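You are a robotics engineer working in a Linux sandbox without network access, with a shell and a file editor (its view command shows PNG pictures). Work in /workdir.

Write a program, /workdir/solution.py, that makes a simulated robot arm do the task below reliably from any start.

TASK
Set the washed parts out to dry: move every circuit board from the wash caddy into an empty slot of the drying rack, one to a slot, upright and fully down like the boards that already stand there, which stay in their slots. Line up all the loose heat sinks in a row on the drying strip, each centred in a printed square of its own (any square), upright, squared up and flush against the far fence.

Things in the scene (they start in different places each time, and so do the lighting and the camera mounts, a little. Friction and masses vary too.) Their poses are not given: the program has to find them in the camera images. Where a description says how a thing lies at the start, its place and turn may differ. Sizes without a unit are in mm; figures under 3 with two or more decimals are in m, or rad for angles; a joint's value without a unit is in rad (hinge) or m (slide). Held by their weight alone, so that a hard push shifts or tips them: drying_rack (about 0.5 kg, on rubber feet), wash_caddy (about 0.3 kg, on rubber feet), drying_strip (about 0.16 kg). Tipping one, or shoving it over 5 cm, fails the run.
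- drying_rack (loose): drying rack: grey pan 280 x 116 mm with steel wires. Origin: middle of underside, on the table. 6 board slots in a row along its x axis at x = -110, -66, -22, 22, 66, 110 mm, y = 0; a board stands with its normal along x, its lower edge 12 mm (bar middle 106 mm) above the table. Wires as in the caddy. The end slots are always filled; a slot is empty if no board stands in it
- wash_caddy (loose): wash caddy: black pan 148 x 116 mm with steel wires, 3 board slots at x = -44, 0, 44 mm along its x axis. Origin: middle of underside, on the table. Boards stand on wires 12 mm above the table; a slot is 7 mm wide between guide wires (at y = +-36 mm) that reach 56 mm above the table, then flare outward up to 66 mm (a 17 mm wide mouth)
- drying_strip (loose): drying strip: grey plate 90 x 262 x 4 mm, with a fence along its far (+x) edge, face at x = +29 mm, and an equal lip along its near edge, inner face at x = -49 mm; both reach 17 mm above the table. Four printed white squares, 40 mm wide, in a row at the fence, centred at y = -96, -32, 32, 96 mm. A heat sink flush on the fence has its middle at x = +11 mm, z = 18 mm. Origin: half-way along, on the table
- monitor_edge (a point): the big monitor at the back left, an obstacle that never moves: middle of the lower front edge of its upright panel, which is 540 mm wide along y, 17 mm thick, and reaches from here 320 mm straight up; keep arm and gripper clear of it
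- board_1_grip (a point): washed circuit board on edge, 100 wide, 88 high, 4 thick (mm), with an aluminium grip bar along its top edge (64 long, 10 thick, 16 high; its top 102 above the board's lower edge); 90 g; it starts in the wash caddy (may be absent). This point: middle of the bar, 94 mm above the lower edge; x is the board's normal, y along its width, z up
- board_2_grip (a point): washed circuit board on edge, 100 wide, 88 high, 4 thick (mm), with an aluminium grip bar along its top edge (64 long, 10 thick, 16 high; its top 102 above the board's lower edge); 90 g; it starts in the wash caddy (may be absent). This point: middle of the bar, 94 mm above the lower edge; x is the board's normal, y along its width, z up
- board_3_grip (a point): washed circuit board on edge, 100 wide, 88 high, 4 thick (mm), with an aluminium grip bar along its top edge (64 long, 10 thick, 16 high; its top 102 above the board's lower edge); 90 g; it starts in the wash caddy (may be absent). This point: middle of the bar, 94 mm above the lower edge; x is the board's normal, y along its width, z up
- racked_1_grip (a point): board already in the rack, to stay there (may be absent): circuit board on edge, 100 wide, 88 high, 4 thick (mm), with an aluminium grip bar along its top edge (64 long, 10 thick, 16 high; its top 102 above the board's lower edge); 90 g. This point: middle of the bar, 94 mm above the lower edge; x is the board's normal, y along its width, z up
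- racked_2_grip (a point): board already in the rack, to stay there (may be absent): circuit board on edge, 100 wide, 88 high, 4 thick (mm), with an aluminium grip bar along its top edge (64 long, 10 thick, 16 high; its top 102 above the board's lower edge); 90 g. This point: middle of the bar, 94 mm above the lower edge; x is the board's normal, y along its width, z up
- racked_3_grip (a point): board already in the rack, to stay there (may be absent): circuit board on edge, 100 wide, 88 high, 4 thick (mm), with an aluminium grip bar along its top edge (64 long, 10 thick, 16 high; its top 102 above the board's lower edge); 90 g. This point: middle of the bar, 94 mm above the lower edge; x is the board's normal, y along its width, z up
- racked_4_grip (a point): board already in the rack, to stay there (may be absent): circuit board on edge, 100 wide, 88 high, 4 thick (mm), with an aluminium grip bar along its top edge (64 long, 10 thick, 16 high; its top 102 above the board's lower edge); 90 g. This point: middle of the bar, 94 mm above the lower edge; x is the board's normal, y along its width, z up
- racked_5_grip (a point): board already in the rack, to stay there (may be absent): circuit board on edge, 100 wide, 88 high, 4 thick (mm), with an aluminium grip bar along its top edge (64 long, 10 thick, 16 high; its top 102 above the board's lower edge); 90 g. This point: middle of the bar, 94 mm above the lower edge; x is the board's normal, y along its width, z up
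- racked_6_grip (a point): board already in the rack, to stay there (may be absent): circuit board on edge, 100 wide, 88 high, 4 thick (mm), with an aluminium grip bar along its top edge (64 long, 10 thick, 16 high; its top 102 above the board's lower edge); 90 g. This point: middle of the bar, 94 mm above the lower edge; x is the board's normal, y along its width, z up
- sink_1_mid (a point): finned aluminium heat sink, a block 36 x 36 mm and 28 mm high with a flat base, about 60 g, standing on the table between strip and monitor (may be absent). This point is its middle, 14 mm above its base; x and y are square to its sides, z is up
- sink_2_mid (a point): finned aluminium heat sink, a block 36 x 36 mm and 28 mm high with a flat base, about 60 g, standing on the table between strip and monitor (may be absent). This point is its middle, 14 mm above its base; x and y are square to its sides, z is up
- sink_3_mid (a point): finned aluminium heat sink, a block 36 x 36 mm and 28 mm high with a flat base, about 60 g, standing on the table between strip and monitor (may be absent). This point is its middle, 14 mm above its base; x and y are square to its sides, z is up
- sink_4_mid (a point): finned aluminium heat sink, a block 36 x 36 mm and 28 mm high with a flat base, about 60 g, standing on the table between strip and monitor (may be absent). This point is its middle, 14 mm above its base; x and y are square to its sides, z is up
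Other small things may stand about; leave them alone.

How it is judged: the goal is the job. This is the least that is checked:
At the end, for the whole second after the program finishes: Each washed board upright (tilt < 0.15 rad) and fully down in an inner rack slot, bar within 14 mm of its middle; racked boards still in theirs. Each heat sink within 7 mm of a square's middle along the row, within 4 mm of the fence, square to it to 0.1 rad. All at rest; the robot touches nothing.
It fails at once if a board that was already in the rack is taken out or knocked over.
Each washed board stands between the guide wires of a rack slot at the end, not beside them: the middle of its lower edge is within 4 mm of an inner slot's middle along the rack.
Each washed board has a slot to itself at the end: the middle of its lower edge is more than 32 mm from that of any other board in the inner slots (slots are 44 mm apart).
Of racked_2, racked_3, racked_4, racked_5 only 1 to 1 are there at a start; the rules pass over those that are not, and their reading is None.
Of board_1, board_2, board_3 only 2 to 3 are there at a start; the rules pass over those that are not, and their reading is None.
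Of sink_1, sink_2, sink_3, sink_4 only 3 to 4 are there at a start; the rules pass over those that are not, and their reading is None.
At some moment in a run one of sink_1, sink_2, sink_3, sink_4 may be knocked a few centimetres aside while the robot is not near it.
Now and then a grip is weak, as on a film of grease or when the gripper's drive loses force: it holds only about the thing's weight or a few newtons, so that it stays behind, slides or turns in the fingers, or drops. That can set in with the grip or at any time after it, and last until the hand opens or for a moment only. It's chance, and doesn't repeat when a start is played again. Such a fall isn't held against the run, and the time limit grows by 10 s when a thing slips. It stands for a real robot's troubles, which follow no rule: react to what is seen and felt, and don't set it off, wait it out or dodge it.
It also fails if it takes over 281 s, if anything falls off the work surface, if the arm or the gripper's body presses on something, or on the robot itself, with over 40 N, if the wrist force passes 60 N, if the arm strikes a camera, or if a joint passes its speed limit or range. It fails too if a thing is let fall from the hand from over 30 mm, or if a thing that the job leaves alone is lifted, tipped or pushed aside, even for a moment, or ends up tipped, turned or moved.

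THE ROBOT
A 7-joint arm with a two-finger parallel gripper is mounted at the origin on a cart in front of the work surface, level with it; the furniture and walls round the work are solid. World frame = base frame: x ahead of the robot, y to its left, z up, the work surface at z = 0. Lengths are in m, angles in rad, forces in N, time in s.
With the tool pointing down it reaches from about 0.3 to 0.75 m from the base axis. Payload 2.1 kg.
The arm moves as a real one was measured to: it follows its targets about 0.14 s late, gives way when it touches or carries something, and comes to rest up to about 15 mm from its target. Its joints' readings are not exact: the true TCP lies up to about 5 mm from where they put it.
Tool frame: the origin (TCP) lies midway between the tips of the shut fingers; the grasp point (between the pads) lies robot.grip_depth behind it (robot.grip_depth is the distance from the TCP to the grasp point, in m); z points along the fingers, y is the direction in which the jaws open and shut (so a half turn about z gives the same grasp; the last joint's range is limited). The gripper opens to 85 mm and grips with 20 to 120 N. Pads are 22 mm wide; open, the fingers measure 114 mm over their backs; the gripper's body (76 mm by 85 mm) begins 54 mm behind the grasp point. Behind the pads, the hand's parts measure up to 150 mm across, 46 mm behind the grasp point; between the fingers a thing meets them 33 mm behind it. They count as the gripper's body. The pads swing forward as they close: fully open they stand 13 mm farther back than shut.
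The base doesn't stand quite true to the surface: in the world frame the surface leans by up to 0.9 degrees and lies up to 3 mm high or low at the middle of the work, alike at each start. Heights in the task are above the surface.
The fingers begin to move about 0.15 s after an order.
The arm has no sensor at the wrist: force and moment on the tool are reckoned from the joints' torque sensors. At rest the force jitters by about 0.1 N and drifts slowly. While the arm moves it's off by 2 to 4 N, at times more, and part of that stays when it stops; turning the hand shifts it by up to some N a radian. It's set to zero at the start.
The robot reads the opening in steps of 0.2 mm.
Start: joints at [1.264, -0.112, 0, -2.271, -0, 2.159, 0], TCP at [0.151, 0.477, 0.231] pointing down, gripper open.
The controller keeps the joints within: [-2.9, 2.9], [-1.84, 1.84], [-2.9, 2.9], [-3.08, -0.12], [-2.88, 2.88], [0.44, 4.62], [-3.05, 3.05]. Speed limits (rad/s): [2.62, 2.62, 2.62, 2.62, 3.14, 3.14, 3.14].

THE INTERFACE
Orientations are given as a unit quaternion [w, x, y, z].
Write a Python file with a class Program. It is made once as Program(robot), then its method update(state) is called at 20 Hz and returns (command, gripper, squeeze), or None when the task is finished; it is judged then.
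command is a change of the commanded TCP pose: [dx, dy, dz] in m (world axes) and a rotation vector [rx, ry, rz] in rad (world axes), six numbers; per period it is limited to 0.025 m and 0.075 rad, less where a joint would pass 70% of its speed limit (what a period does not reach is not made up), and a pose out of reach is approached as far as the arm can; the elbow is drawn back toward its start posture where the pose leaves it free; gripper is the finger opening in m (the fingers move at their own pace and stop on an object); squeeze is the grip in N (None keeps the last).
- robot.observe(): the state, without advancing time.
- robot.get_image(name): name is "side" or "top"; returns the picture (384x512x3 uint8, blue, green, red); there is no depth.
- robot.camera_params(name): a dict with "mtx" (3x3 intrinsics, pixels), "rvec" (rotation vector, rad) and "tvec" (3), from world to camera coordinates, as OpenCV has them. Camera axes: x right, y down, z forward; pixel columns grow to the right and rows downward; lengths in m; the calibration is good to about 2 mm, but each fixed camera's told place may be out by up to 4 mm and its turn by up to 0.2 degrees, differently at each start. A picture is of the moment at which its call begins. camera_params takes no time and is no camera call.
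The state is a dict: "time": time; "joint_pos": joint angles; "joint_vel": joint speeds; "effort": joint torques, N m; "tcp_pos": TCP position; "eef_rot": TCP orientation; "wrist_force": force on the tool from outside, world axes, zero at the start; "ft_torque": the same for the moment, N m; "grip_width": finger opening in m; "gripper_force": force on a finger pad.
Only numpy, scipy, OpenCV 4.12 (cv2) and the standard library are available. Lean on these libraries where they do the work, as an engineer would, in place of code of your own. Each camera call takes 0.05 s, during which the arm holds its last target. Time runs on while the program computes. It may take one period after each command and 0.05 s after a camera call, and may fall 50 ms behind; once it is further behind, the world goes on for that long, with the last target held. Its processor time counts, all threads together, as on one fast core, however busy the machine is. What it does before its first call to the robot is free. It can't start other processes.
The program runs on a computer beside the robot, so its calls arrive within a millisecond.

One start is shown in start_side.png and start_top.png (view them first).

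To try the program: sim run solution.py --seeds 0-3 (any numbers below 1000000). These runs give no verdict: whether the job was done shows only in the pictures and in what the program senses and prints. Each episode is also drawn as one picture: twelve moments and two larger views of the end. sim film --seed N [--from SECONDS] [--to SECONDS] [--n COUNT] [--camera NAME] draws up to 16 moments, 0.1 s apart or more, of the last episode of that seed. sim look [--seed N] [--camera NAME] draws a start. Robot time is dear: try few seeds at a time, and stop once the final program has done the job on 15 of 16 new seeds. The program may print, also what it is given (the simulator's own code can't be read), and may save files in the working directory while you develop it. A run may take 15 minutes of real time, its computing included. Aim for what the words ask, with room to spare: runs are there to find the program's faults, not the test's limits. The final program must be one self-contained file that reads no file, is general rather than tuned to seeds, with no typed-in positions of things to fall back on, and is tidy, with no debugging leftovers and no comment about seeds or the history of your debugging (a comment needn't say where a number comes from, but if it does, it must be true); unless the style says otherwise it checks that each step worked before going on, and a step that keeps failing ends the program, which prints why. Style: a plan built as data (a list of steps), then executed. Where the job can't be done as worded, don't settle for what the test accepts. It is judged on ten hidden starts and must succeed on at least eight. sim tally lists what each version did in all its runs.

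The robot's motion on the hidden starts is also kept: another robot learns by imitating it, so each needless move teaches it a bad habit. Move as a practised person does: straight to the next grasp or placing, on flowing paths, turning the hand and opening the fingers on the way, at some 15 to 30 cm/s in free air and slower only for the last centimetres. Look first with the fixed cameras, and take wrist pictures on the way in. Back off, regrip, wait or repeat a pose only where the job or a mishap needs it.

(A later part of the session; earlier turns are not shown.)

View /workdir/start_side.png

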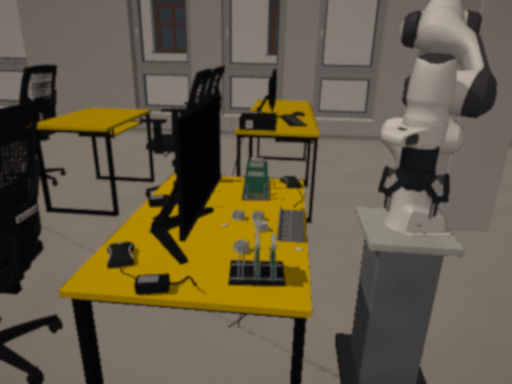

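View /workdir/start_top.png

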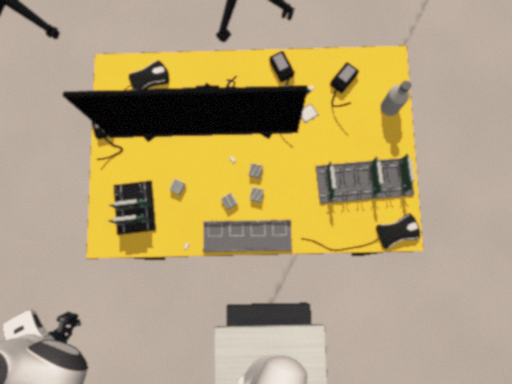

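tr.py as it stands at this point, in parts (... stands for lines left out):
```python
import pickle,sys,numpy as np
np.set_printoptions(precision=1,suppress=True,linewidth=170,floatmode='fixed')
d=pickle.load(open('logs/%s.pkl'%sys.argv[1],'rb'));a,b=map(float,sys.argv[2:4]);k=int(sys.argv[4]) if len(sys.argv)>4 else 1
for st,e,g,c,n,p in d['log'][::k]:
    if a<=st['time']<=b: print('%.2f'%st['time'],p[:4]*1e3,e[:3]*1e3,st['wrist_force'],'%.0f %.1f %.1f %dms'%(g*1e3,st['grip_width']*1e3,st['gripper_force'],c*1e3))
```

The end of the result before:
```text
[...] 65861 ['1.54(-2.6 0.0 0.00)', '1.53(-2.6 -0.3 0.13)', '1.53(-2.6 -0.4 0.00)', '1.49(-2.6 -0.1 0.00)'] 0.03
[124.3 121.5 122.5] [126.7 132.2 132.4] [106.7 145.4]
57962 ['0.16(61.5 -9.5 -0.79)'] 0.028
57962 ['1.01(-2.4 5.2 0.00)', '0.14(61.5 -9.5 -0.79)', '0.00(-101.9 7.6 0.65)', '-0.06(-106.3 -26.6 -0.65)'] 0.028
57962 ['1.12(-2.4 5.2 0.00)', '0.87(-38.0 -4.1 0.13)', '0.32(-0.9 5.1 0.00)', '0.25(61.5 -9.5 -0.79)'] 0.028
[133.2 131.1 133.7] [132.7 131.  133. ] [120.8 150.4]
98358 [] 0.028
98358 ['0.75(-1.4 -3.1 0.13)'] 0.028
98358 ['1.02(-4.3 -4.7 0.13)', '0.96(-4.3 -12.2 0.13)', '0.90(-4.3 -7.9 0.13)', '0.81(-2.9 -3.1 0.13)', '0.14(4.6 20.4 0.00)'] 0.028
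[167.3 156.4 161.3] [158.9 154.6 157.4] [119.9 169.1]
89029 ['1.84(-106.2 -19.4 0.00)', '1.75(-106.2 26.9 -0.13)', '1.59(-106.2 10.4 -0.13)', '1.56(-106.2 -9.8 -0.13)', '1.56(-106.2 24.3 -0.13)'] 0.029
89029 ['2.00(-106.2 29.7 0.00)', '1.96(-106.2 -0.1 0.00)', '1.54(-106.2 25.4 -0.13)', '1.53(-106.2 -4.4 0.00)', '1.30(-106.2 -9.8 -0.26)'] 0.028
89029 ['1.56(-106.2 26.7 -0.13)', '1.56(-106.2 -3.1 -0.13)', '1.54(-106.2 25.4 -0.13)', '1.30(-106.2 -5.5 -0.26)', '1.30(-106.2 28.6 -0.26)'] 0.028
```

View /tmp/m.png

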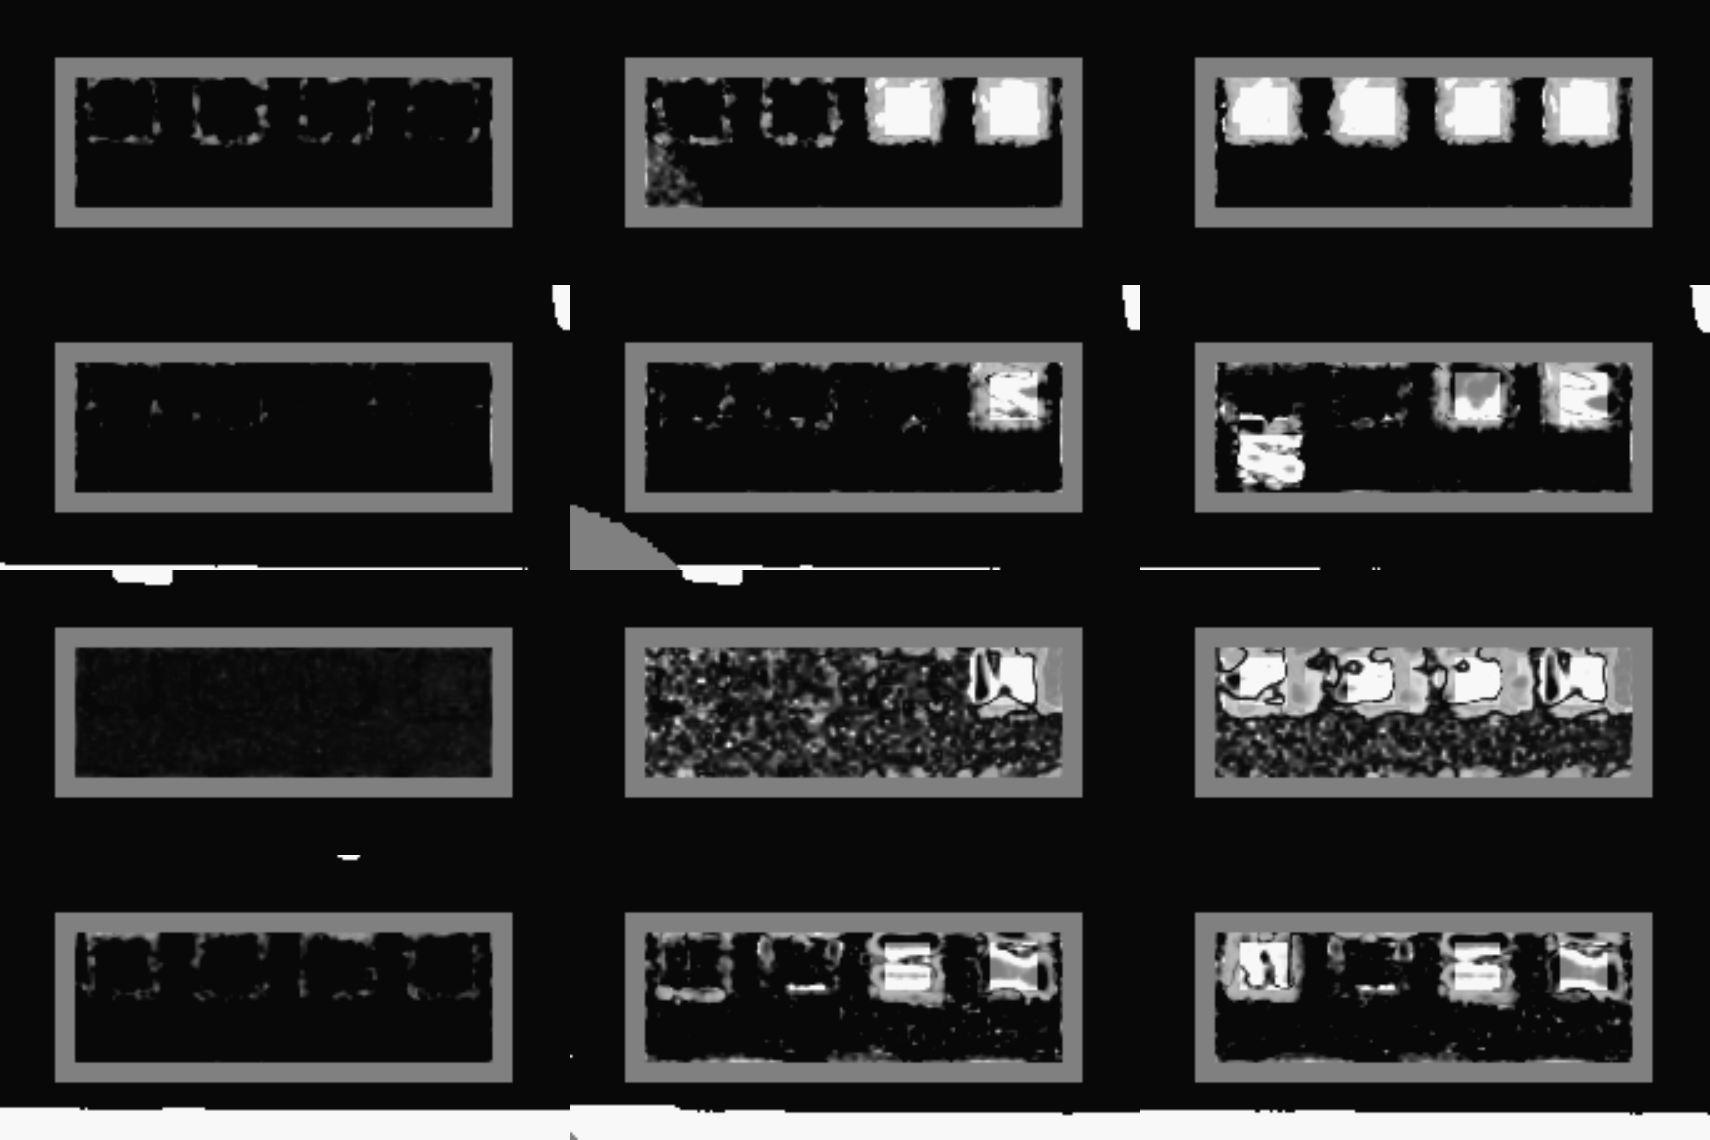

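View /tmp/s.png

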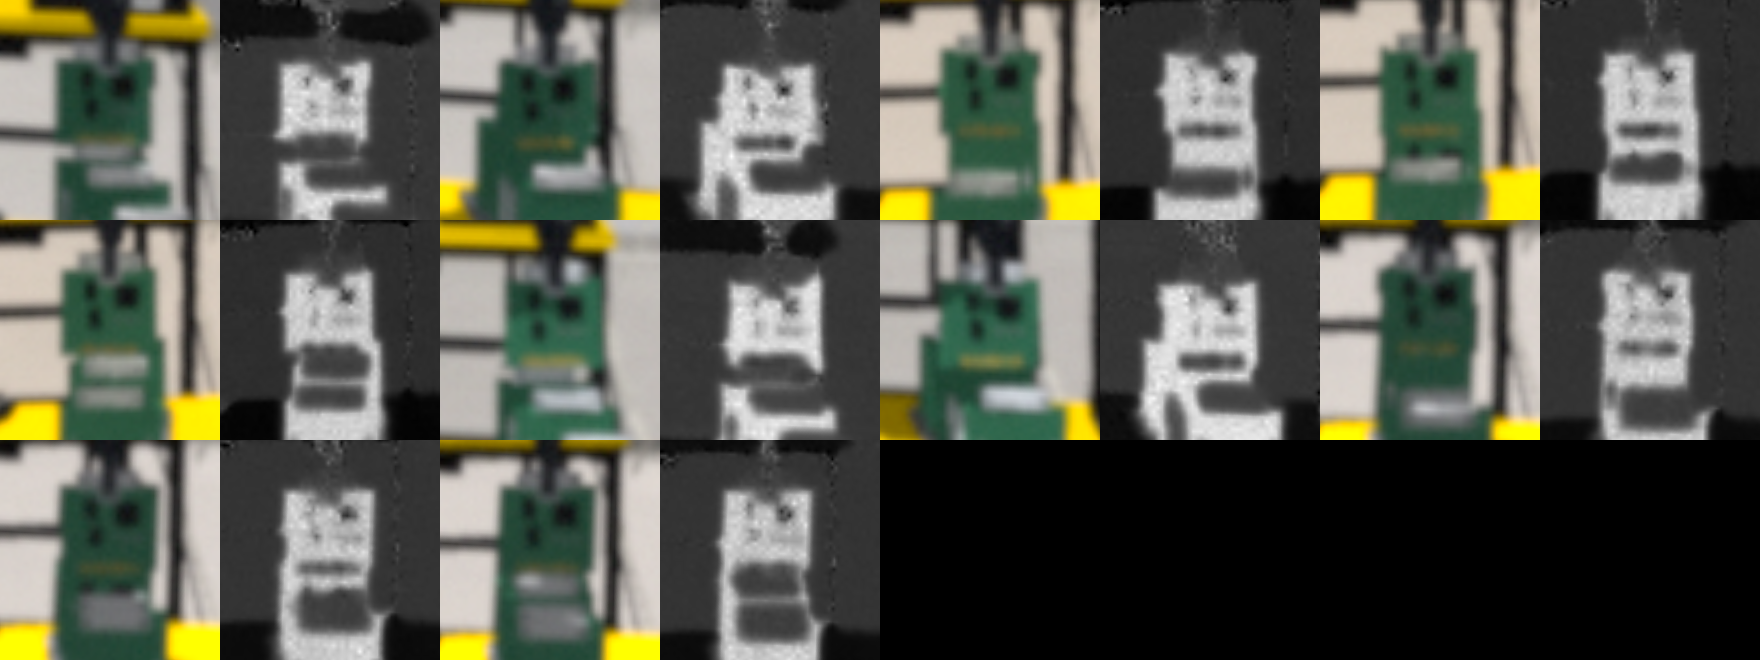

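```bash
cd /workdir; python3 - <<'E'
s=open('solution.py').read()
def rep(a,b,n=1):
    global s
    assert s.count(a)>=1,a
    s=s.replace(a,b)
def between(a,b,new):
    global s
    i=s.index(a);j=s.index(b,i) if b else len(s)
    s=s[:i]+new+s[j:]
rep("CRUISE, CLIMB, TURN_RATE = 0.28, 0.22, 1.1","CRUISE, CLIMB, TURN_RATE = 0.27, 0.19, 1.1\nMAX_TRIES = 4                    # mishaps in a row after which the program gives up")
rep("        self.shift = np.zeros(2)         # correction of the told calibration, in pixels\n","")
rep(" + self.shift\n","\n")
rep('''def place(points''','''def mesh(xs, ys, z):
    return np.stack(np.meshgrid(xs, ys, [z], indexing="ij"), axis=-1)[:, :, 0]


def place(points''')
rep('''def block(pose''','''def distance(a, b):
    return np.hypot(a[0] - b[0], a[1] - b[1])


def block(pose''')
rep('''    def draw(self''','''    def raised(self, point, height):
        """The point at a height that lies on the line of sight to another point."""
        return point + (self.centre - point) * (height - point[2]) / (self.centre[2] - point[2])

    def draw(self''')
between("GRID = np.stack","SINK = ","GRID = mesh(np.arange(0.30, 0.99, CELL), np.arange(-0.60, 0.60, CELL), PAN_HEIGHT)\n")
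between("    across, along = np.arange(-0.024","    mean = cv2.blur",'''    across, along = np.arange(-0.030, 0.0301, 0.001), np.arange(-0.070, 0.0701, 0.002)
    patch = sample(picture.blue, picture.camera.project(place(mesh(across, along, BAR_TOP), slot))) / picture.light
''')
between("class Scene:","# ---------------------------------------------------------------- motion",'''def board_in_hand(picture, pose, behind):
    """How a held board has moved in the fingers (along the bar, downward, turn), from the side picture.

    pose is the TCP's; behind are the shapes of the other boards. None if the board cannot be made out.
    """
    grasp_point = np.array([0, 0, 0.018])
    plate = cuboid((0.100, 0.004), 0.012 - BOARD_GRIP_Z, 0.100 - BOARD_GRIP_Z) - grasp_point

    def model(p):
        moved = Rotation.from_rotvec([0, p[2], 0]).apply(plate) + grasp_point + [p[0], 0, -p[1]]
        return moved @ rot_z(pose[3]).T + pose[:3]

    greyness = (picture.red - picture.green) / (picture.red + picture.green + 10)
    ignore = np.zeros_like(picture.hidden)
    for points in behind:
        picture.camera.draw(ignore, points, 2)
    best = Fit(None, 0.25)
    for drop, turn in itertools.product((0.0, 0.016), (0.0, -0.25, 0.25, -0.5, 0.5)):
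        fit = fit_outline(picture.camera, greyness, model, [0, drop, turn], 0.12, ignore, rounds=4, damping=30.0)
        if fit.support > best.support + (0.0 if best.params is None else 0.08):
            best = fit
    return best.params


class StripReader:
    """Finds sinks on the strip. Both are grey, so each pixel is weighed by brightness and tint
    against how the empty strip and the loose sinks looked in the first picture."""

    STEP = 0.0015
    POINTS = mesh(np.arange(-0.080, 0.060, STEP), np.arange(-0.156, 0.156, STEP), PLATE_TOP)
    YAWS = np.arange(-6, 6) * np.pi / 24

    def __init__(self, picture, strip, sinks):
        x, y = self.POINTS[..., 0], self.POINTS[..., 1]
        self.outside = np.maximum(abs(x - PLATE_X) - STRIP_SIZE[0] / 2, abs(y) - STRIP_SIZE[1] / 2)
        lines = np.min([abs(np.maximum(abs(x - 0.009), abs(y - middle)) - 0.019) for middle in SQUARES], axis=0)
        self.marked = (lines < 0.005) | (abs(x - PLATE_X) > 0.033)      # printed lines, fence and lip
        empty = sample(picture.image, picture.camera.project(place(self.POINTS, strip)))
        self.empty, self.plate = empty.mean(2), np.median(empty[(self.outside < -0.01) & ~self.marked], axis=0)
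        top = mesh(*[np.linspace(-0.012, 0.012, 13)] * 2, SINK_HEIGHT)
        tops = np.vstack([sample(picture.image, picture.camera.project(place(top, s))).reshape(-1, 3) for s in sinks])
        self.metal, self.metal_range = np.median(tops, axis=0), np.percentile(tops.mean(1), [5, 95])
        window = mesh(*[np.arange(-19, 20) * self.STEP] * 2, 0)
        squares = [np.clip((0.0195 - abs(window @ rot_z(yaw)).max(2)) / self.STEP + 0.5, 0, 1) for yaw in self.YAWS]
        self.templates = [np.float32(square / square.sum()) for square in squares]

    def evidence(self, picture, strip):
        """Log odds, for each point, that it shows a sink."""
        pixels = picture.camera.project(place(self.POINTS, strip))
        colour = sample(picture.image, pixels)
        grey, level = colour.mean(2), self.plate.mean()

        def tint(like, spread=2.0):
            return np.exp(-0.5 * ((colour - grey[..., None] * like / like.mean()) ** 2).sum(2) / spread ** 2) + 0.02

        def band(low, high, spread):
            return np.exp(-0.5 * ((grey - np.clip(grey, low, high)) / spread) ** 2) / (high - low + 2.5 * spread)

        plate = tint(self.plate) * (0.6 * band(self.empty, self.empty, 2.5) + 0.4 * band(0.4 * level, level, 3))
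        plate += 0.3 * self.marked * band(level - 15, level + 55, 3) * np.maximum(tint(self.plate, 3), tint(self.metal, 3))
        sink = tint(self.metal) * (0.85 * band(*self.metal_range, 5) + 0.15 * band(0.4 * self.metal_range[0], level, 5))
        odds = np.clip(np.log((sink + 1e-4) / (plate + 1e-4)), -2, 2)
        beside = np.where(sample(picture.yellow, pixels) < 0.25, 1.0, -2.0) * (self.outside > 0.006)
        return np.float32(np.where(self.outside < -0.006, odds, beside) * (sample(picture.hidden, pixels) == 0))

    def read(self, picture, strip, lined):
        """Which of the lined-up squares have lost their sink, and the poses of other sinks on the strip."""
        odds = self.evidence(picture, strip)
        scores = np.array([cv2.filter2D(odds, -1, template) for template in self.templates])
        scores -= 0.15 * abs(self.YAWS)[:, None, None]
        scores[:, self.outside > 0] = -np.inf
        middles = picture.camera.raised(place(self.POINTS, strip).reshape(-1, 3), PLATE_TOP + SINK_HEIGHT / 2)
        local = ((middles - [strip[0], strip[1], 0]) @ rot_z(strip[2])).reshape(self.POINTS.shape)
        vacated = []
        for index in lined:
            off = np.hypot(local[..., 0] - FLUSH_X, local[..., 1] - SQUARES[index])
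            there, nearby = scores[abs(self.YAWS) < 0.2][:, off < 0.004].max(), scores[:, off < 0.025].max()
            print("    square", index, round(there, 2), round(nearby, 2))
            visible = picture.shows(place(SINK, compose(strip, FLUSH_X, SQUARES[index])))
            if visible and there < max(-0.7, nearby - 0.55):
                vacated.append(index)
            else:
                scores[:, off < 0.034] = -np.inf
        strays = []
        while scores.max() > 0.0:
            turn, row, column = np.unravel_index(scores.argmax(), scores.shape)
            strays.append(compose(strip, *local[row, column, :2], self.YAWS[turn]))
            print("    stray", scores.max(), local[row, column, :2], self.YAWS[turn])
            scores[:, np.linalg.norm(local - local[row, column], axis=2) < 0.034] = -np.inf
        return vacated, [pose for pose in strays if picture.shows(place(SINK, pose))]


class Scene:
    """What is known of the things on the table; each look updates the parts that are in view."""

    def __init__(self, picture):
        self.grid = picture.camera.project(GRID)
        occupied = np.float32(sample(picture.yellow, self.grid) < 0.3)
        poses = []
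        for name, size, yaw in (("rack", RACK_SIZE, np.pi / 2), ("caddy", CADDY_SIZE, 0), ("strip", STRIP_SIZE, 0)):
            score, pose = find_rectangle(occupied, size, yaw + np.arange(-0.5, 0.51, 0.05))
            if score < 0.6:
                raise Mishap(f"the {name} was not found")
            poses.append(pose)
        self.rack, self.caddy, self.strip = poses[0], poses[1], compose(poses[2], -PLATE_X)
        self.monitor = self._find_monitor(picture)
        self.washed = {}         # caddy slot -> pose of the board's bar
        self.racked = {}         # rack slot -> pose of the board's bar
        self.lined = set()       # squares that hold their sink
        self.clutter = np.zeros_like(picture.hidden)
        self._fit_fixtures(picture, rounds=12)
        self._find_boards(picture)
        self.loose = self._find_table_sinks(picture)     # poses of the sinks that have to be lined up
        if not self.loose:
            raise Mishap("no heat sink was found")
        self.residents = set(self.racked)
        self.board_count, self.sink_count = len(self.washed) + len(self.racked), len(self.loose)
        self.reader = StripReader(picture, self.strip, self.loose)
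        parts = picture.masking(self._shapes() + [place(SINK, pose) for pose in self.loose], 3)
        self.clutter = np.uint8((picture.yellow < 0.3) & (parts == 0))
        self.clutter_points = GRID[sample(self.clutter, self.grid) > 0]

    def _find_monitor(self, picture):
        """The panel as a block, from where its lower and upper edges fall on the table."""
        dark = np.uint8(sample(picture.image.max(axis=2), self.grid) < 0.33 * picture.light)
        _, labels, stats, _ = cv2.connectedComponentsWithStats(cv2.morphologyEx(dark, cv2.MORPH_OPEN, np.ones((9, 9))))
        panel = labels == 1 + stats[1:, cv2.CC_STAT_AREA].argmax()
        panel &= panel.sum(0) > 0.9 * np.median(panel.sum(0)[panel.any(0)])
        columns = np.flatnonzero(panel.any(0))
        eye = picture.camera.centre
        near = GRID[0, 0, 0] + CELL * (np.median(panel.argmax(0)[columns]) - 0.5) - eye[0]
        far = near + CELL * np.median(panel.sum(0)[columns])
        scale = min(1.0, (0.320 * far + 0.017 * eye[2]) / (far - near) / eye[2])
        right = eye[1] + (GRID[0, columns[0], 1] - eye[1]) * scale
        return block((eye[0] + near * scale + 0.0085, right + 0.26, 0), (0.017, 0.56), eye[2] * (1 - scale) + 0.33)

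    def board_shapes(self):
        return [place(BOARD, pose) for pose in (*self.washed.values(), *self.racked.values())]

    def _shapes(self):
        return self.board_shapes() + [place(RACK, self.rack), place(CADDY, self.caddy), place(STRIP, self.strip)]

    def _fit_fixtures(self, picture, rounds):
        slots = [compose(self.rack, x) for x in RACK_SLOTS] + [compose(self.caddy, x) for x in CADDY_SLOTS]
        ignore = picture.masking([place(BOARD, pose) for pose in slots], 2)
        for name, shape in (("rack", RACK), ("caddy", CADDY), ("strip", STRIP)):
            fit = fit_outline(picture.camera, picture.yellow, lambda p: place(shape, p), getattr(self, name),
                              0.25, ignore, rounds)
            if fit.support > (0.3 if picture.shows(place(shape, fit.params)) else 0.6):
                setattr(self, name, fit.params)

    def _find_boards(self, picture):
        for boards, holder, slots in ((self.washed, self.caddy, CADDY_SLOTS), (self.racked, self.rack, RACK_SLOTS)):
            for index, x in enumerate(slots):
                if picture.shows(place(BOARD, compose(holder, x))):
                    pose, contrast = find_bar(picture, compose(holder, x))
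                    boards.pop(index, None)
                    if contrast > 0.11:
                        boards[index] = pose

    def _find_table_sinks(self, picture):
        known = picture.masking(self._shapes(), 1) | self.clutter
        grey = np.uint8((picture.yellow < 0.3) & (picture.blue > 0.3 * picture.light) & (known == 0))
        patches = sample(grey, self.grid) * np.uint8(GRID[..., 0] < self.monitor[0])
        sinks = []
        while True:
            _, radius, _, (column, row) = cv2.minMaxLoc(cv2.distanceTransform(patches, cv2.DIST_L2, 5))
            if radius * CELL < 0.013:
                return sinks
            if radius * CELL > 0.028:
                cv2.floodFill(patches, None, (column, row), 0)
                continue
            cv2.circle(patches, (column, row), int(0.026 / CELL), 0, -1)
            x, y, _ = picture.camera.raised(GRID[row, column], SINK_HEIGHT / 2)
            fit = max((fit_outline(picture.camera, picture.yellow, lambda p: place(SINK, p), [x, y, yaw], 0.25, known,
                                   damping=3.0) for yaw in (-0.52, 0.0, 0.52)), key=lambda f: f.support)
            if fit.support > 0.4 and picture.shows(place(SINK, fit.params)):
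                sinks.append(fit.params)

    def update(self, picture):
        self._fit_fixtures(picture, rounds=4)
        self._find_boards(picture)
        sinks = self._find_table_sinks(picture)
        sinks += [pose for pose in self.loose if not picture.shows(place(SINK, pose))
                  and all(distance(pose, other) > 0.03 for other in sinks)]
        vacated, strays = self.reader.read(picture, self.strip, self.lined)
        self.lined -= set(vacated)
        sinks += [pose for pose in strays if all(distance(pose, other) > 0.03 for other in sinks)]
        self.loose = sinks[:self.sink_count - len(self.lined)]

    def forget_moved_sinks(self, top, side):
        """Drop the sinks that the arm hides from above and in whose place the side camera sees bare table."""
        core = cuboid((0.018, 0.018), 0.008, 0.018)
        self.loose = [pose for pose in self.loose if top.shows(place(SINK, pose))
                      or (sample(side.yellow, side.camera.project(place(core, pose))) > 0.4).mean() < 0.5]

    def slot(self, index):
        return compose(self.rack, RACK_SLOTS[index])

    def square(self, index):
        return compose(self.strip, FLUSH_X, SQUARES[index])

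    def askew(self):
        """The rack slots whose washed board does not stand properly between the wires."""
        offsets = {index: relative(bar, self.slot(index)) for index, bar in self.racked.items()}
        return [index for index, (across, along, _) in offsets.items()
                if index not in self.residents and (abs(across) > 0.010 or abs(along) > 0.011)]

    def obstacles(self):
        blocks = [block(self.rack, (RACK_SIZE[0] - 0.04, 0.08), WIRE_TOP), block(self.rack, RACK_SIZE, 0.012),
                  block(self.caddy, (CADDY_SIZE[0] - 0.04, 0.08), WIRE_TOP), block(self.caddy, CADDY_SIZE, 0.012),
                  block(compose(self.strip, 0.032), (0.006, STRIP_SIZE[1]), FENCE_TOP),
                  block(compose(self.strip, -0.052), (0.006, STRIP_SIZE[1]), FENCE_TOP)]
        blocks += [block(bar, (BAR_THICKNESS, 0.100), BAR_TOP) for bar in (*self.washed.values(), *self.racked.values())]
        sinks = self.loose + [self.square(index) for index in self.lined]
        return blocks + [block(pose, (SINK_WIDTH, SINK_WIDTH), SINK_HEIGHT + PLATE_TOP) for pose in sinks]

    def surroundings(self, pose):
        """Everything that the hand has to miss when it reaches down to the thing at a pose."""
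        near = self.clutter_points[distance(self.clutter_points.T, pose) < 0.07]
        return ([other for other in self.obstacles() if distance(other, pose) > 0.001] + [self.monitor]
                + [block([x, y, 0], (CELL, CELL), 0.025) for x, y, _ in near])

    def support(self, pose):
        """The height of what a sink at a pose stands on."""
        x, y, _ = relative(pose, self.strip)
        return PLATE_TOP if abs(x - PLATE_X) < STRIP_SIZE[0] / 2 and abs(y) < STRIP_SIZE[1] / 2 else 0.0


''')
rep("(height - point[2]) / (self.centre[2] - point[2])","(height - point[..., 2:]) / (self.centre[2] - point[..., 2:])")
rep("speed, ramp=0.35)","speed, ramp=0.4)")
rep("""        self.base, self.strokes = self.goal, []
        self.base[:3] = self.pose[:3]
""","""        self.base, self.strokes = self.pose, []
""")
rep("        self.forces = deque(maxlen=12)\n","        self.forces = deque(maxlen=12)\n        self.commanded_at = -PERIOD\n        self.long_period = False     # the next command will be held through a camera call\n")
rep("self.clock - np.array([0, 0.05,","self.clock - np.array([-PERIOD / 2 * self.long_period, 0.05,")
rep("""(error - self.error) / PERIOD
        self.error = error
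""","""(error - self.error) / elapsed
        self.error, self.commanded_at, self.long_period = error, self.clock, False
""")
rep("        self.integral = np.clip(","        elapsed = max(self.clock - self.commanded_at, PERIOD)\n        self.integral = np.clip(")
rep("distance = np.hypot(*change[:2])\n    span = max(distance /","length = distance(target, start)\n    span = max(length /")
rep("0.6 if distance > 0.1","0.6 if length > 0.1")
rep("change = np.r_[target[:2] - start[:2], 0, target[2] - start[3], -start[4]]","change = np.r_[target[:2] - start[:2], 0, target[2] - start[3], pitch - start[4]]")
rep("opening, load=()):\n    \"\"\"Send","opening, load=(), pitch=0.0):\n    \"\"\"Send")
between("# ---------------------------------------------------------------- the plan",None,'''# ---------------------------------------------------------------- the plan
Step = namedtuple("Step", "action target")


def make_plan(scene, sink_next):
    """The steps that remain. Boards and sinks take turns: the way back from the rack passes the
    sinks, and while the arm is at the caddy or the rack the top camera can see them."""
    free_slots = [index for index in range(1, len(RACK_SLOTS) - 1) if index not in scene.racked]
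    boards = [[Step("pick_board", scene.racked[slot]), Step("rack_board", slot)] for slot in scene.askew()]
    boards += [[Step("pick_board", scene.washed[source]), Step("rack_board", slot)]
               for source, slot in zip(sorted(scene.washed, reverse=True), free_slots)]

    # Sinks astray on the strip go first, as they may stand in the way of others.
    loose = sorted(scene.loose, key=lambda pose: (not scene.support(pose), pose[1]))
    free_squares, sinks = [index for index in range(len(SQUARES)) if index not in scene.lined], []
    for number, pose in enumerate(loose):
        spare = len(free_squares) - (len(loose) - number)
        choices = free_squares if scene.support(pose) else free_squares[:spare + 1]
        square = min(choices, key=lambda index: distance(scene.square(index), pose))
        free_squares.remove(square)
        sinks.append([Step("pick_sink", pose), Step("line_up_sink", square)])

    turns = (sinks, boards) if sink_next or len(sinks) > len(boards) else (boards, sinks)
    jobs = [job for pair in itertools.zip_longest(*turns, fillvalue=[]) for job in pair]
    return [step for job in jobs for step in job] + [Step("inspect", None)]


def plan_fits(plan, scene):
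    """Whether the picks that are left in a plan are just the ones the scene calls for."""
    needed = [step for step in make_plan(scene, False) if step.action.startswith("pick")]
    planned = [step for step in plan if step.action.startswith("pick")]
    return len(needed) == len(planned) and all(
        any(a.action == b.action and distance(a.target, b.target) < 0.008 for b in planned) for a in needed)


def choose_sink_grasp(scene, sink):
    """The TCP pose and finger opening with room to spare and the least turn to the strip."""
    others, options = scene.surroundings(sink), []
    turns = wrap(sink[2] - scene.strip[2], np.pi / 2) + np.pi / 2 * np.arange(-1, 2)
    for turn, opening, lift, aside in itertools.product(turns, (SINK_OPENING, 0.052, 0.045), (0, 0.008), (0, -0.009, 0.009)):
        x, y, yaw = compose([sink[0], sink[1], scene.strip[2] + turn], aside)
        pose = np.array([x, y, scene.support(sink) + SINK_GRIP_Z + lift, yaw])
        room = min(clearance(pose, opening, others), (opening - SINK_WIDTH) / 2 + 0.002, 0.008)
        options.append((0.0015 * abs(turn) + 0.4 * lift + 0.3 * abs(aside) - 0.1 * opening - room, room, pose, opening))
    _, room, pose, opening = min(options, key=lambda option: option[0])
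    print("  grasp", pose, opening, room)
    if room < 0:
        raise Mishap("there is no room for the fingers round a sink")
    return pose, opening


class Program:
    def __init__(self, robot):
        self.robot = robot
        self.cameras = {name: Camera(robot.camera_params(name)) for name in ("top", "side")}
        self.arm = Arm(robot.observe())
        self.opening = 0.085
        self.scene = None
        self.grip_height = 0.0       # of the TCP above the base of the held part's support
        self.grip_aside = 0.0        # of the held part's middle from the TCP, along the pads
        self.script = self.run()

    def update(self, state):
        self.arm.sense(state)
        try:
            next(self.script)
        except StopIteration:
            return None
        except Mishap as mishap:
            print(f"Stopped: {mishap}.")
            return None
        self.arm.sense(self.robot.observe())
        return self.arm.command(), self.opening, SQUEEZE

    def run(self):
        self.survey()
        scene = self.scene
        plan, mishaps, fewest_left = make_plan(scene, False), 0, np.inf
        while plan:
            step = plan.pop(0)
            print(f"{self.arm.state['time']:.1f} {step}")
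            try:
                yield from getattr(self, step.action)(step.target)
            except Mishap as mishap:
                print(f"{step.action} failed: {mishap}.")
                mishaps += 1
                yield from self.let_go()
                if mishaps >= MAX_TRIES:
                    raise Mishap(f"{step.action} keeps failing: {mishap}")
                plan = [Step("inspect", None)]
                continue
            left = scene.sink_count - len(scene.lined) + scene.board_count - len(scene.racked) + len(scene.askew())
            if not step.action.startswith("pick") and not plan_fits(plan, scene):
                plan = make_plan(scene, step.action == "rack_board")
                print("  new plan", len(plan))
            if step.action == "inspect" and left:
                if not plan:
                    raise Mishap(f"{left} part(s) cannot be found")
                if left >= fewest_left:
                    mishaps += 1
                else:
                    fewest_left = left
        print("All boards are racked and all sinks lined up.")

    # ------------------------------------------------------------ sensing
    def picture(self, name):
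        joints = self.robot.observe()["joint_pos"]
        return Picture(self.cameras[name], self.robot.get_image(name), joints)

    def picture_on_the_way(self, name):
        self.arm.long_period = True
        yield
        return self.picture(name)

    def survey(self):
        """Measure the scene from above, and line the side camera up with the top one at the rack."""
        self.scene = Scene(self.picture("top"))
        side, pan = self.picture("side"), place(RACK, self.scene.rack)
        fit = fit_outline(side.camera, side.yellow, lambda p: pan + [p[0], 0, p[1]], [0, 0], 0.25, rounds=10)
        print("  side", fit)
        if fit.support > 0.25:
            side.camera.translation = side.camera.translation + side.camera.rotation @ [fit.params[0], 0, fit.params[1]]

    def calibrate(self):
        """Line the arm's readings up with the top camera, here and now."""
        offset = cap_offset((yield from self.picture_on_the_way("top")), self.arm.wanted_offset)
        if offset is not None:
            self.arm.wanted_offset = offset

    def look(self):
        top = yield from self.picture_on_the_way("top")
        self.scene.update(top)
        if not all(top.shows(place(SINK, pose)) for pose in self.scene.loose):
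            self.scene.forget_moved_sinks(top, (yield from self.picture_on_the_way("side")))

    def check_hold(self, thickness):
        if abs(self.arm.state["grip_width"] - thickness) > 0.004:
            raise Mishap(f"the part is not in the fingers (opening {1000 * self.arm.state['grip_width']:.0f} mm)")

    # ------------------------------------------------------------ moves
    def wait(self, duration):
        end = self.arm.clock + duration
        while self.arm.clock < end - 1e-6:
            yield

    def travel(self, until, held=None):
        """Let the arm move through free air until a clock time."""
        while self.arm.clock < until:
            if held:
                self.check_hold(held)
            if np.linalg.norm(self.arm.push()) > 20:
                self.arm.halt()
                raise Mishap("the hand met something on its way")
            yield

    def descend(self, limit, held=None, early=0.0):
        """Let the arm finish its way down; True if it stopped on something below it."""
        while self.arm.remaining > early:
            if held:
                self.check_hold(held)
            if self.arm.push()[2] > limit:
                self.arm.halt()
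                return True
            yield
        return False

    def approach(self, target, descent, opening):
        """Fly the empty hand to just short of a grasp, setting the fingers on the way."""
        leaving, above = route(self.arm, self.scene, target, descent, opening)
        yield from self.travel(leaving + 0.25)
        self.opening = opening
        yield from self.travel(above - 0.75)
        yield from self.calibrate()
        yield from self.travel(above - 0.2)
        if (yield from self.descend(8.0, early=0.15)):
            raise Mishap("a finger landed on something")

    def close(self, thickness):
        self.opening = 0.0
        end = self.arm.clock + 1.0
        while self.arm.state["gripper_force"] < 10 and self.arm.clock < end:
            yield
        yield
        self.check_hold(thickness)

    def release(self, opening):
        """Open the fingers, and look round while they move."""
        self.opening = opening
        end = self.arm.clock + 1.0
        yield from self.look()
        while self.arm.state["grip_width"] < opening - 0.006 and self.arm.clock < end:
            yield

    def let_go(self):
        """Stop after a mishap, and free the fingers."""
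        self.arm.brake()
        if self.opening == 0.0:
            self.opening = max(BOARD_OPENING, self.arm.state["grip_width"] + 0.012)
        yield from self.wait(0.4)

    # ------------------------------------------------------------ steps
    def pick_board(self, planned):
        scene = self.scene
        boards, index = min(((boards, index) for boards in (scene.washed, scene.racked) for index in boards),
                            key=lambda found: distance(found[0][found[1]], planned))
        bar = boards[index]
        yaw = wrap(bar[2] + np.pi / 4, np.pi) + np.pi / 4 - np.pi * (boards is scene.racked) * (bar[2] < 0.75 * np.pi)
        yaw = bar[2] + (np.pi / 2 if boards is scene.washed else -np.pi / 2)
        yield from self.approach(np.r_[bar[:2], yaw], [(BAR_TOP + 0.010, CLIMB), (BOARD_GRIP_Z, 0.08)], BOARD_OPENING)
        self.opening = 0.0
        yield from self.look()
        yield from self.close(BAR_THICKNESS)
        self.grip_height = self.arm.pose[2]
        boards.pop(index, None)

    def rack_board(self, index):
        arm, slot, seated = self.arm, self.scene.slot(index), self.grip_height
        mouth = seated + WIRE_TOP - 0.012
        load = [block((0, 0, 0), (0.104, 0.012), -seated - 0.008)]    # with room for sliding in the fingers
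        descent = [(mouth + 0.022, 0.15), (seated + 0.008, 0.075), (seated - 0.010, 0.025)]
        _, above = route(arm, self.scene, compose(slot, 0, 0, -np.pi / 2), descent, BAR_THICKNESS, load)
        yield from self.travel(above - 1.1, BAR_THICKNESS)
        yield from self.calibrate()
        yield from self.travel(above - 0.75, BAR_THICKNESS)
        arm.long_period = True
        yield
        pose = arm.pose
        slip = board_in_hand(self.picture("side"), pose, self.scene.board_shapes())
        print("  in hand", slip if slip is None else slip * 1000)
        yield from self.travel(above, BAR_THICKNESS)
        touched = yield from self.descend(4.0, BAR_THICKNESS)
        print("  board down", touched, (self.arm.pose[2] - seated) * 1000, relative(self.arm.pose[[0, 1, 3]], slot) * 1000, self.arm.offset * 1000)
        if arm.pose[2] > seated + 0.03:
            raise Mishap("the board did not go into its slot")
        self.scene.racked[index] = slot
        yield from self.release(BOARD_OPENING)

    def pick_sink(self, planned):
        sink = min(self.scene.loose, key=lambda pose: distance(pose, planned))
        grasp, opening = choose_sink_grasp(self.scene, sink)
        yield from self.approach(grasp[[0, 1, 3]], [(grasp[2] + 0.028, CLIMB), (grasp[2], 0.08)], opening)
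        yield from self.close(SINK_WIDTH)
        self.grip_height = self.arm.pose[2] - self.scene.support(sink)
        self.grip_aside = relative(sink, self.arm.pose[[0, 1, 3]])[0]
        self.scene.loose = [pose for pose in self.scene.loose if pose is not sink]

    def line_up_sink(self, index):
        arm, square, resting = self.arm, self.scene.square(index), self.grip_height + PLATE_TOP
        load = [block((self.grip_aside, 0, 0), (SINK_WIDTH, SINK_WIDTH), -self.grip_height)]
        _, above = route(arm, self.scene, compose(square, -0.011 - self.grip_aside), [(resting + 0.004, 0.15)],
                         SINK_WIDTH, load)
        yield from self.travel(above - 0.6, SINK_WIDTH)
        yield from self.calibrate()
        yield from self.travel(above - 0.1, SINK_WIDTH)
        yield from self.descend(6.0, SINK_WIDTH, early=0.4)
        slide = compose(square, 0.002 - self.grip_aside)[:2] - arm.goal[:2]
        arm.strokes.append(Stroke(np.r_[slide, 0, 0, 0], arm.clock, 0.35, 0.3))
        arm.strokes.append(vertical(-0.014, arm.clock + 0.35, 0.02, 0.2))
        touched = yield from self.descend(3.5, SINK_WIDTH)
        print("  sink down", touched, (self.arm.pose[2] - resting) * 1000, relative(self.arm.pose[[0, 1, 3]], square) * 1000, self.arm.offset * 1000, self.grip_aside*1000)
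        self.scene.lined.add(index)
        yield from self.release(0.048)

    def inspect(self, _):
        """Move out of the top camera's way and look at everything."""
        _, there = route(self.arm, self.scene, np.r_[LOOKOUT[:2], self.arm.goal[3]], [(LOOKOUT[2], CLIMB)], self.opening)
        yield from self.travel(there - 0.15)
        yield from self.look()
''')
rep("        yaw = wrap(bar[2] + np.pi / 4, np.pi) + np.pi / 4 - np.pi * (boards is scene.racked) * (bar[2] < 0.75 * np.pi)\n","")
rep("max(descent","max(descent") if 0 else None
rep("    return arm.clock + delay + arm.LAG,","    return arm.clock + delay + arm.LAG,")
open('solution.py','w').write(s)
E
cat > replay.py <<'E'
import pickle,sys,time
from solution import *
np.set_printoptions(precision=3,suppress=True,linewidth=170)
for id in sys.argv[1:]:
    d=pickle.load(open('logs/%s.pkl'%id,'rb'));C={k:Camera(v) for k,v in d['cams'].items()};print(id)
    P=[(n,Picture(C[n],im,st['joint_pos']),st,k,off) for n,st,im,k,off in d['pics']]
    s=Scene(P[0][1]);side=P[1][1];pan=place(RACK,s.rack)
    fit=fit_outline(side.camera, side.yellow, lambda p: pan + [p[0], 0, p[1]], [0, 0], 0.25, rounds=10);print(fit)
    side.camera.translation = side.camera.translation + side.camera.rotation @ [fit.params[0], 0, fit.params[1]]
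    for n,p,st,k,off in P[2:]:
        steps=[o for o in d['out'][:k] if 'Step(' in o]
        if n=='side' and 'rack_board' in steps[-1] and st['tcp_pos'][2]>.17:
            R=Rotation.from_quat(st['eef_rot'],scalar_first=True).as_euler('ZYX');t=time.time()
            print('hand',board_in_hand(p,np.r_[st['tcp_pos']+[*off,0],R[0]],s.board_shapes()),round(time.time()-t,3))
        if n=='top' and (np.abs(st['joint_vel']).max()<.15 or 'inspect' in steps[-1]):
            s.lined={int(o[-2]) for o in steps[:-1] if 'line_up' in o};t=time.time();s.update(p)
            print('%.1f'%st['time'],steps[-1][:35],len(s.loose),s.lined,list(s.washed),list(s.racked),s.askew(),s.strip*1e3,round(time.time()-t,3),p.shows(place(CADDY,s.caddy)))
E
python3 replay.py 65861 57962 98358 89029
```

```text
65861
Fit(params=array([-0.003, -0.007]), support=0.4852941176470588)
    square 0 1.48 1.48
10.2 7.0 Step(action='pick_board', targe 3 {0} [1, 2] [0, 2, 5] [] [ 478.996  102.028 -116.33 ] 0.042 False
hand [ 0.003  0.007 -0.005] 0.013
    square 0 1.54 1.54
15.6 10.4 Step(action='rack_board', targ 3 {0} [1] [0, 2, 5] [] [ 478.993  102.012 -116.185] 0.04 True
    square 0 1.55 1.55
    square 1 1.53 1.53
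24.2 21.2 Step(action='pick_board', targ 2 {0, 1} [1] [0, 1, 2, 5] [] [ 479.066  102.064 -115.656] 0.035 False
hand [-0.003  0.01  -0.031] 0.013
    square 0 1.55 1.55
    square 1 1.52 1.52
29.1 24.4 Step(action='rack_board', targ 2 {0, 1} [] [0, 1, 2, 5] [] [ 479.055  102.007 -115.775] 0.035 True
    square 0 1.57 1.57
    square 1 1.51 1.51
    square 2 1.54 1.54
    square 3 1.5 1.5
42.2 40.2 Step(action='inspect', target= 0 {0, 1, 2, 3} [] [0, 1, 2, 3, 5] [] [ 479.093  102.    -116.102] 0.025 True
57962
Fit(params=array([0.   , 0.004]), support=0.676923076923077)
2.8 0.0 Step(action='pick_board', targe 3 set() [0, 1, 2] [0, 1, 5] [] [444.158  36.152   9.07 ] 0.041 False
hand [ 0.001  0.009 -0.012] 0.013
7.6 3.0 Step(action='rack_board', targe 3 set() [0, 1] [0, 1, 5] [] [444.132  35.561   8.725] 0.04 True
    square 0 1.03 1.03
16.2 13.3 Step(action='pick_board', targ 2 {0} [0, 1] [0, 1, 2, 5] [] [444.484  36.109  11.696] 0.035 False
hand [-0.     0.008 -0.022] 0.013
    square 0 0.91 0.91
20.8 16.4 Step(action='rack_board', targ 2 {0} [0] [0, 1, 2, 5] [] [444.53   35.114  11.744] 0.034 True
    square 0 0.93 0.95
    square 1 0.11 0.14
30.4 27.6 Step(action='pick_board', targ 1 {0, 1} [0] [0, 1, 2, 3, 5] [] [445.219  36.079  12.329] 0.03 False
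hand [ 0.004  0.008 -0.013] 0.013
    square 0 0.28 0.29
    square 1 1.36 1.36
    stray 0.15938354 [-0.023 -0.104] 0.0
35.0 30.6 Step(action='rack_board', targ 1 {0, 1} [] [1, 2, 3, 5, 0] [] [445.204  35.039  11.685] 0.03 True
    square 0 0.99 1.03
    square 1 0.07 0.08
    square 2 -1.48 -1.18
    stray 0.7086354 [-0.026  0.09 ] 0.0
43.3 41.1 Step(action='inspect', target= 1 {0, 1} [] [0, 1, 2, 3, 4, 5] [] [445.908  36.201   7.505] 0.026 True
98358
Fit(params=array([ 0.003, -0.009]), support=0.5072463768115942)
    square 0 0.67 0.67
    stray 0.31755674 [-0.016 -0.074] 0.0
    stray 0.22690295 [-0.035 -0.102] 0.0
    stray 0.1728913 [ 0.014 -0.053] 0.0
9.7 6.9 Step(action='pick_board', targe 3 {0} [1, 2] [0, 2, 5] [] [489.147  98.981 -82.321] 0.042 False
hand [-0.003  0.006 -0.028] 0.014
    square 0 0.64 0.64
14.9 9.9 Step(action='rack_board', targe 3 {0} [1] [0, 2, 5] [] [489.027  98.634 -80.19 ] 0.039 True
    square 0 0.7 0.71
    square 1 0.83 0.88
    stray 0.3147385 [-0.022 -0.043] -0.1308996938995747
    stray 0.06981048 [-0.035 -0.095] 0.1308996938995747
    stray 0.06086142 [0.014 0.002] 0.6544984694978736
23.5 20.7 Step(action='pick_board', targ 2 {0, 1} [1] [0, 1, 2, 5] [] [489.199  98.993 -78.295] 0.036 False
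hand [-0.007  0.007 -0.012] 0.013
    square 0 0.67 0.67
    square 1 0.85 0.9
    stray 0.34146714 [-0.033  0.1  ] 0.0
    stray 0.23864101 [-0.033  0.03 ] 0.0
    stray 0.19972268 [-0.017 -0.052] -0.1308996938995747
    stray 0.16945927 [-0.035  0.066] 0.0
    stray 0.040732987 [-0.019 -0.014] 0.0
    stray 0.0056823497 [-0.004  0.051] 0.0
28.3 23.7 Step(action='rack_board', targ 2 {0, 1} [] [1, 2, 5, 0] [] [489.321  98.643 -79.718] 0.038 True
    square 0 0.68 0.68
    square 1 0.92 0.97
    square 2 0.65 0.76
    square 3 0.76 0.8
41.3 39.3 Step(action='inspect', target= 0 {0, 1, 2, 3} [] [0, 1, 2, 3, 5] [] [489.337  98.634 -79.964] 0.025 True
89029
Fit(params=array([-0.002,  0.005]), support=0.6875)
    square 0 0.15 0.19
9.4 6.3 Step(action='pick_board', targe 3 {0} [0, 1, 2] [0, 4, 5] [] [430.665  60.443   5.337] 0.041 False
hand [0.005 0.007 0.026] 0.013
    square 0 0.14 0.18
14.6 9.6 Step(action='rack_board', targe 3 {0} [0, 1] [0, 4, 5] [] [430.66   60.55    5.544] 0.04 True
    square 0 -0.01 0.02
    square 1 0.27 0.37
23.2 20.4 Step(action='pick_board', targ 2 {0, 1} [0, 1] [0, 1, 4, 5] [] [432.038  60.609   7.899] 0.035 False
hand [-0.005  0.006 -0.008] 0.013
    square 0 0.04 0.06
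    square 1 0.24 0.31
28.2 23.4 Step(action='rack_board', targ 2 {0, 1} [0] [0, 1, 4, 5] [] [432.042  60.642   8.156] 0.035 True
    square 0 0.04 0.07
    square 1 0.25 0.42
    stray 0.07592871 [-0.019 -0.017] 0.0
    stray 3.1495488e-16 [-0.021  0.038] 0.0
    stray 3.0935051e-16 [-0.014  0.09 ] 0.0
    stray 2.7331736e-16 [0.024 0.105] 0.0
    stray 2.2737369e-16 [-0.054 -0.018] 0.0
    stray 1.8373119e-16 [0.024 0.065] 0.0
    stray 1.5675586e-16 [-0.043  0.124] 0.0
    stray 1.1563237e-16 [-0.051  0.065] 0.0
    stray 5.072404e-17 [-0.005  0.127] 0.0
31.9 31.8 Step(action='line_up_sink', ta 2 {0, 1} [0] [0, 1, 2, 4, 5] [] [432.042  60.642   8.156] 0.03 True
    square 0 0.01 0.04
    square 1 0.18 0.27
    square 2 -1.08 -0.9
34.8 32.2 Step(action='pick_board', targ 2 {0, 1} [0] [0, 1, 2, 4, 5] [] [432.046  60.615   8.129] 0.037 False
hand [0.005 0.007 0.005] 0.013
    square 0 -0.05 -0.02
    square 1 0.28 0.36
    square 2 -1.24 -0.99
39.9 35.0 Step(action='rack_board', targ 2 {0, 1} [] [0, 1, 2, 4, 5] [] [432.061  60.562   8.07 ] 0.035 True
    square 0 -0.01 0.01
    square 1 0.24 0.34
    square 2 -1.17 -0.94
    square 3 0.68 0.69
49.1 47.2 Step(action='inspect', target= 1 {0, 1, 3} [] [0, 1, 2, 3, 4, 5] [] [432.047  60.617   8.342] 0.031 True
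```

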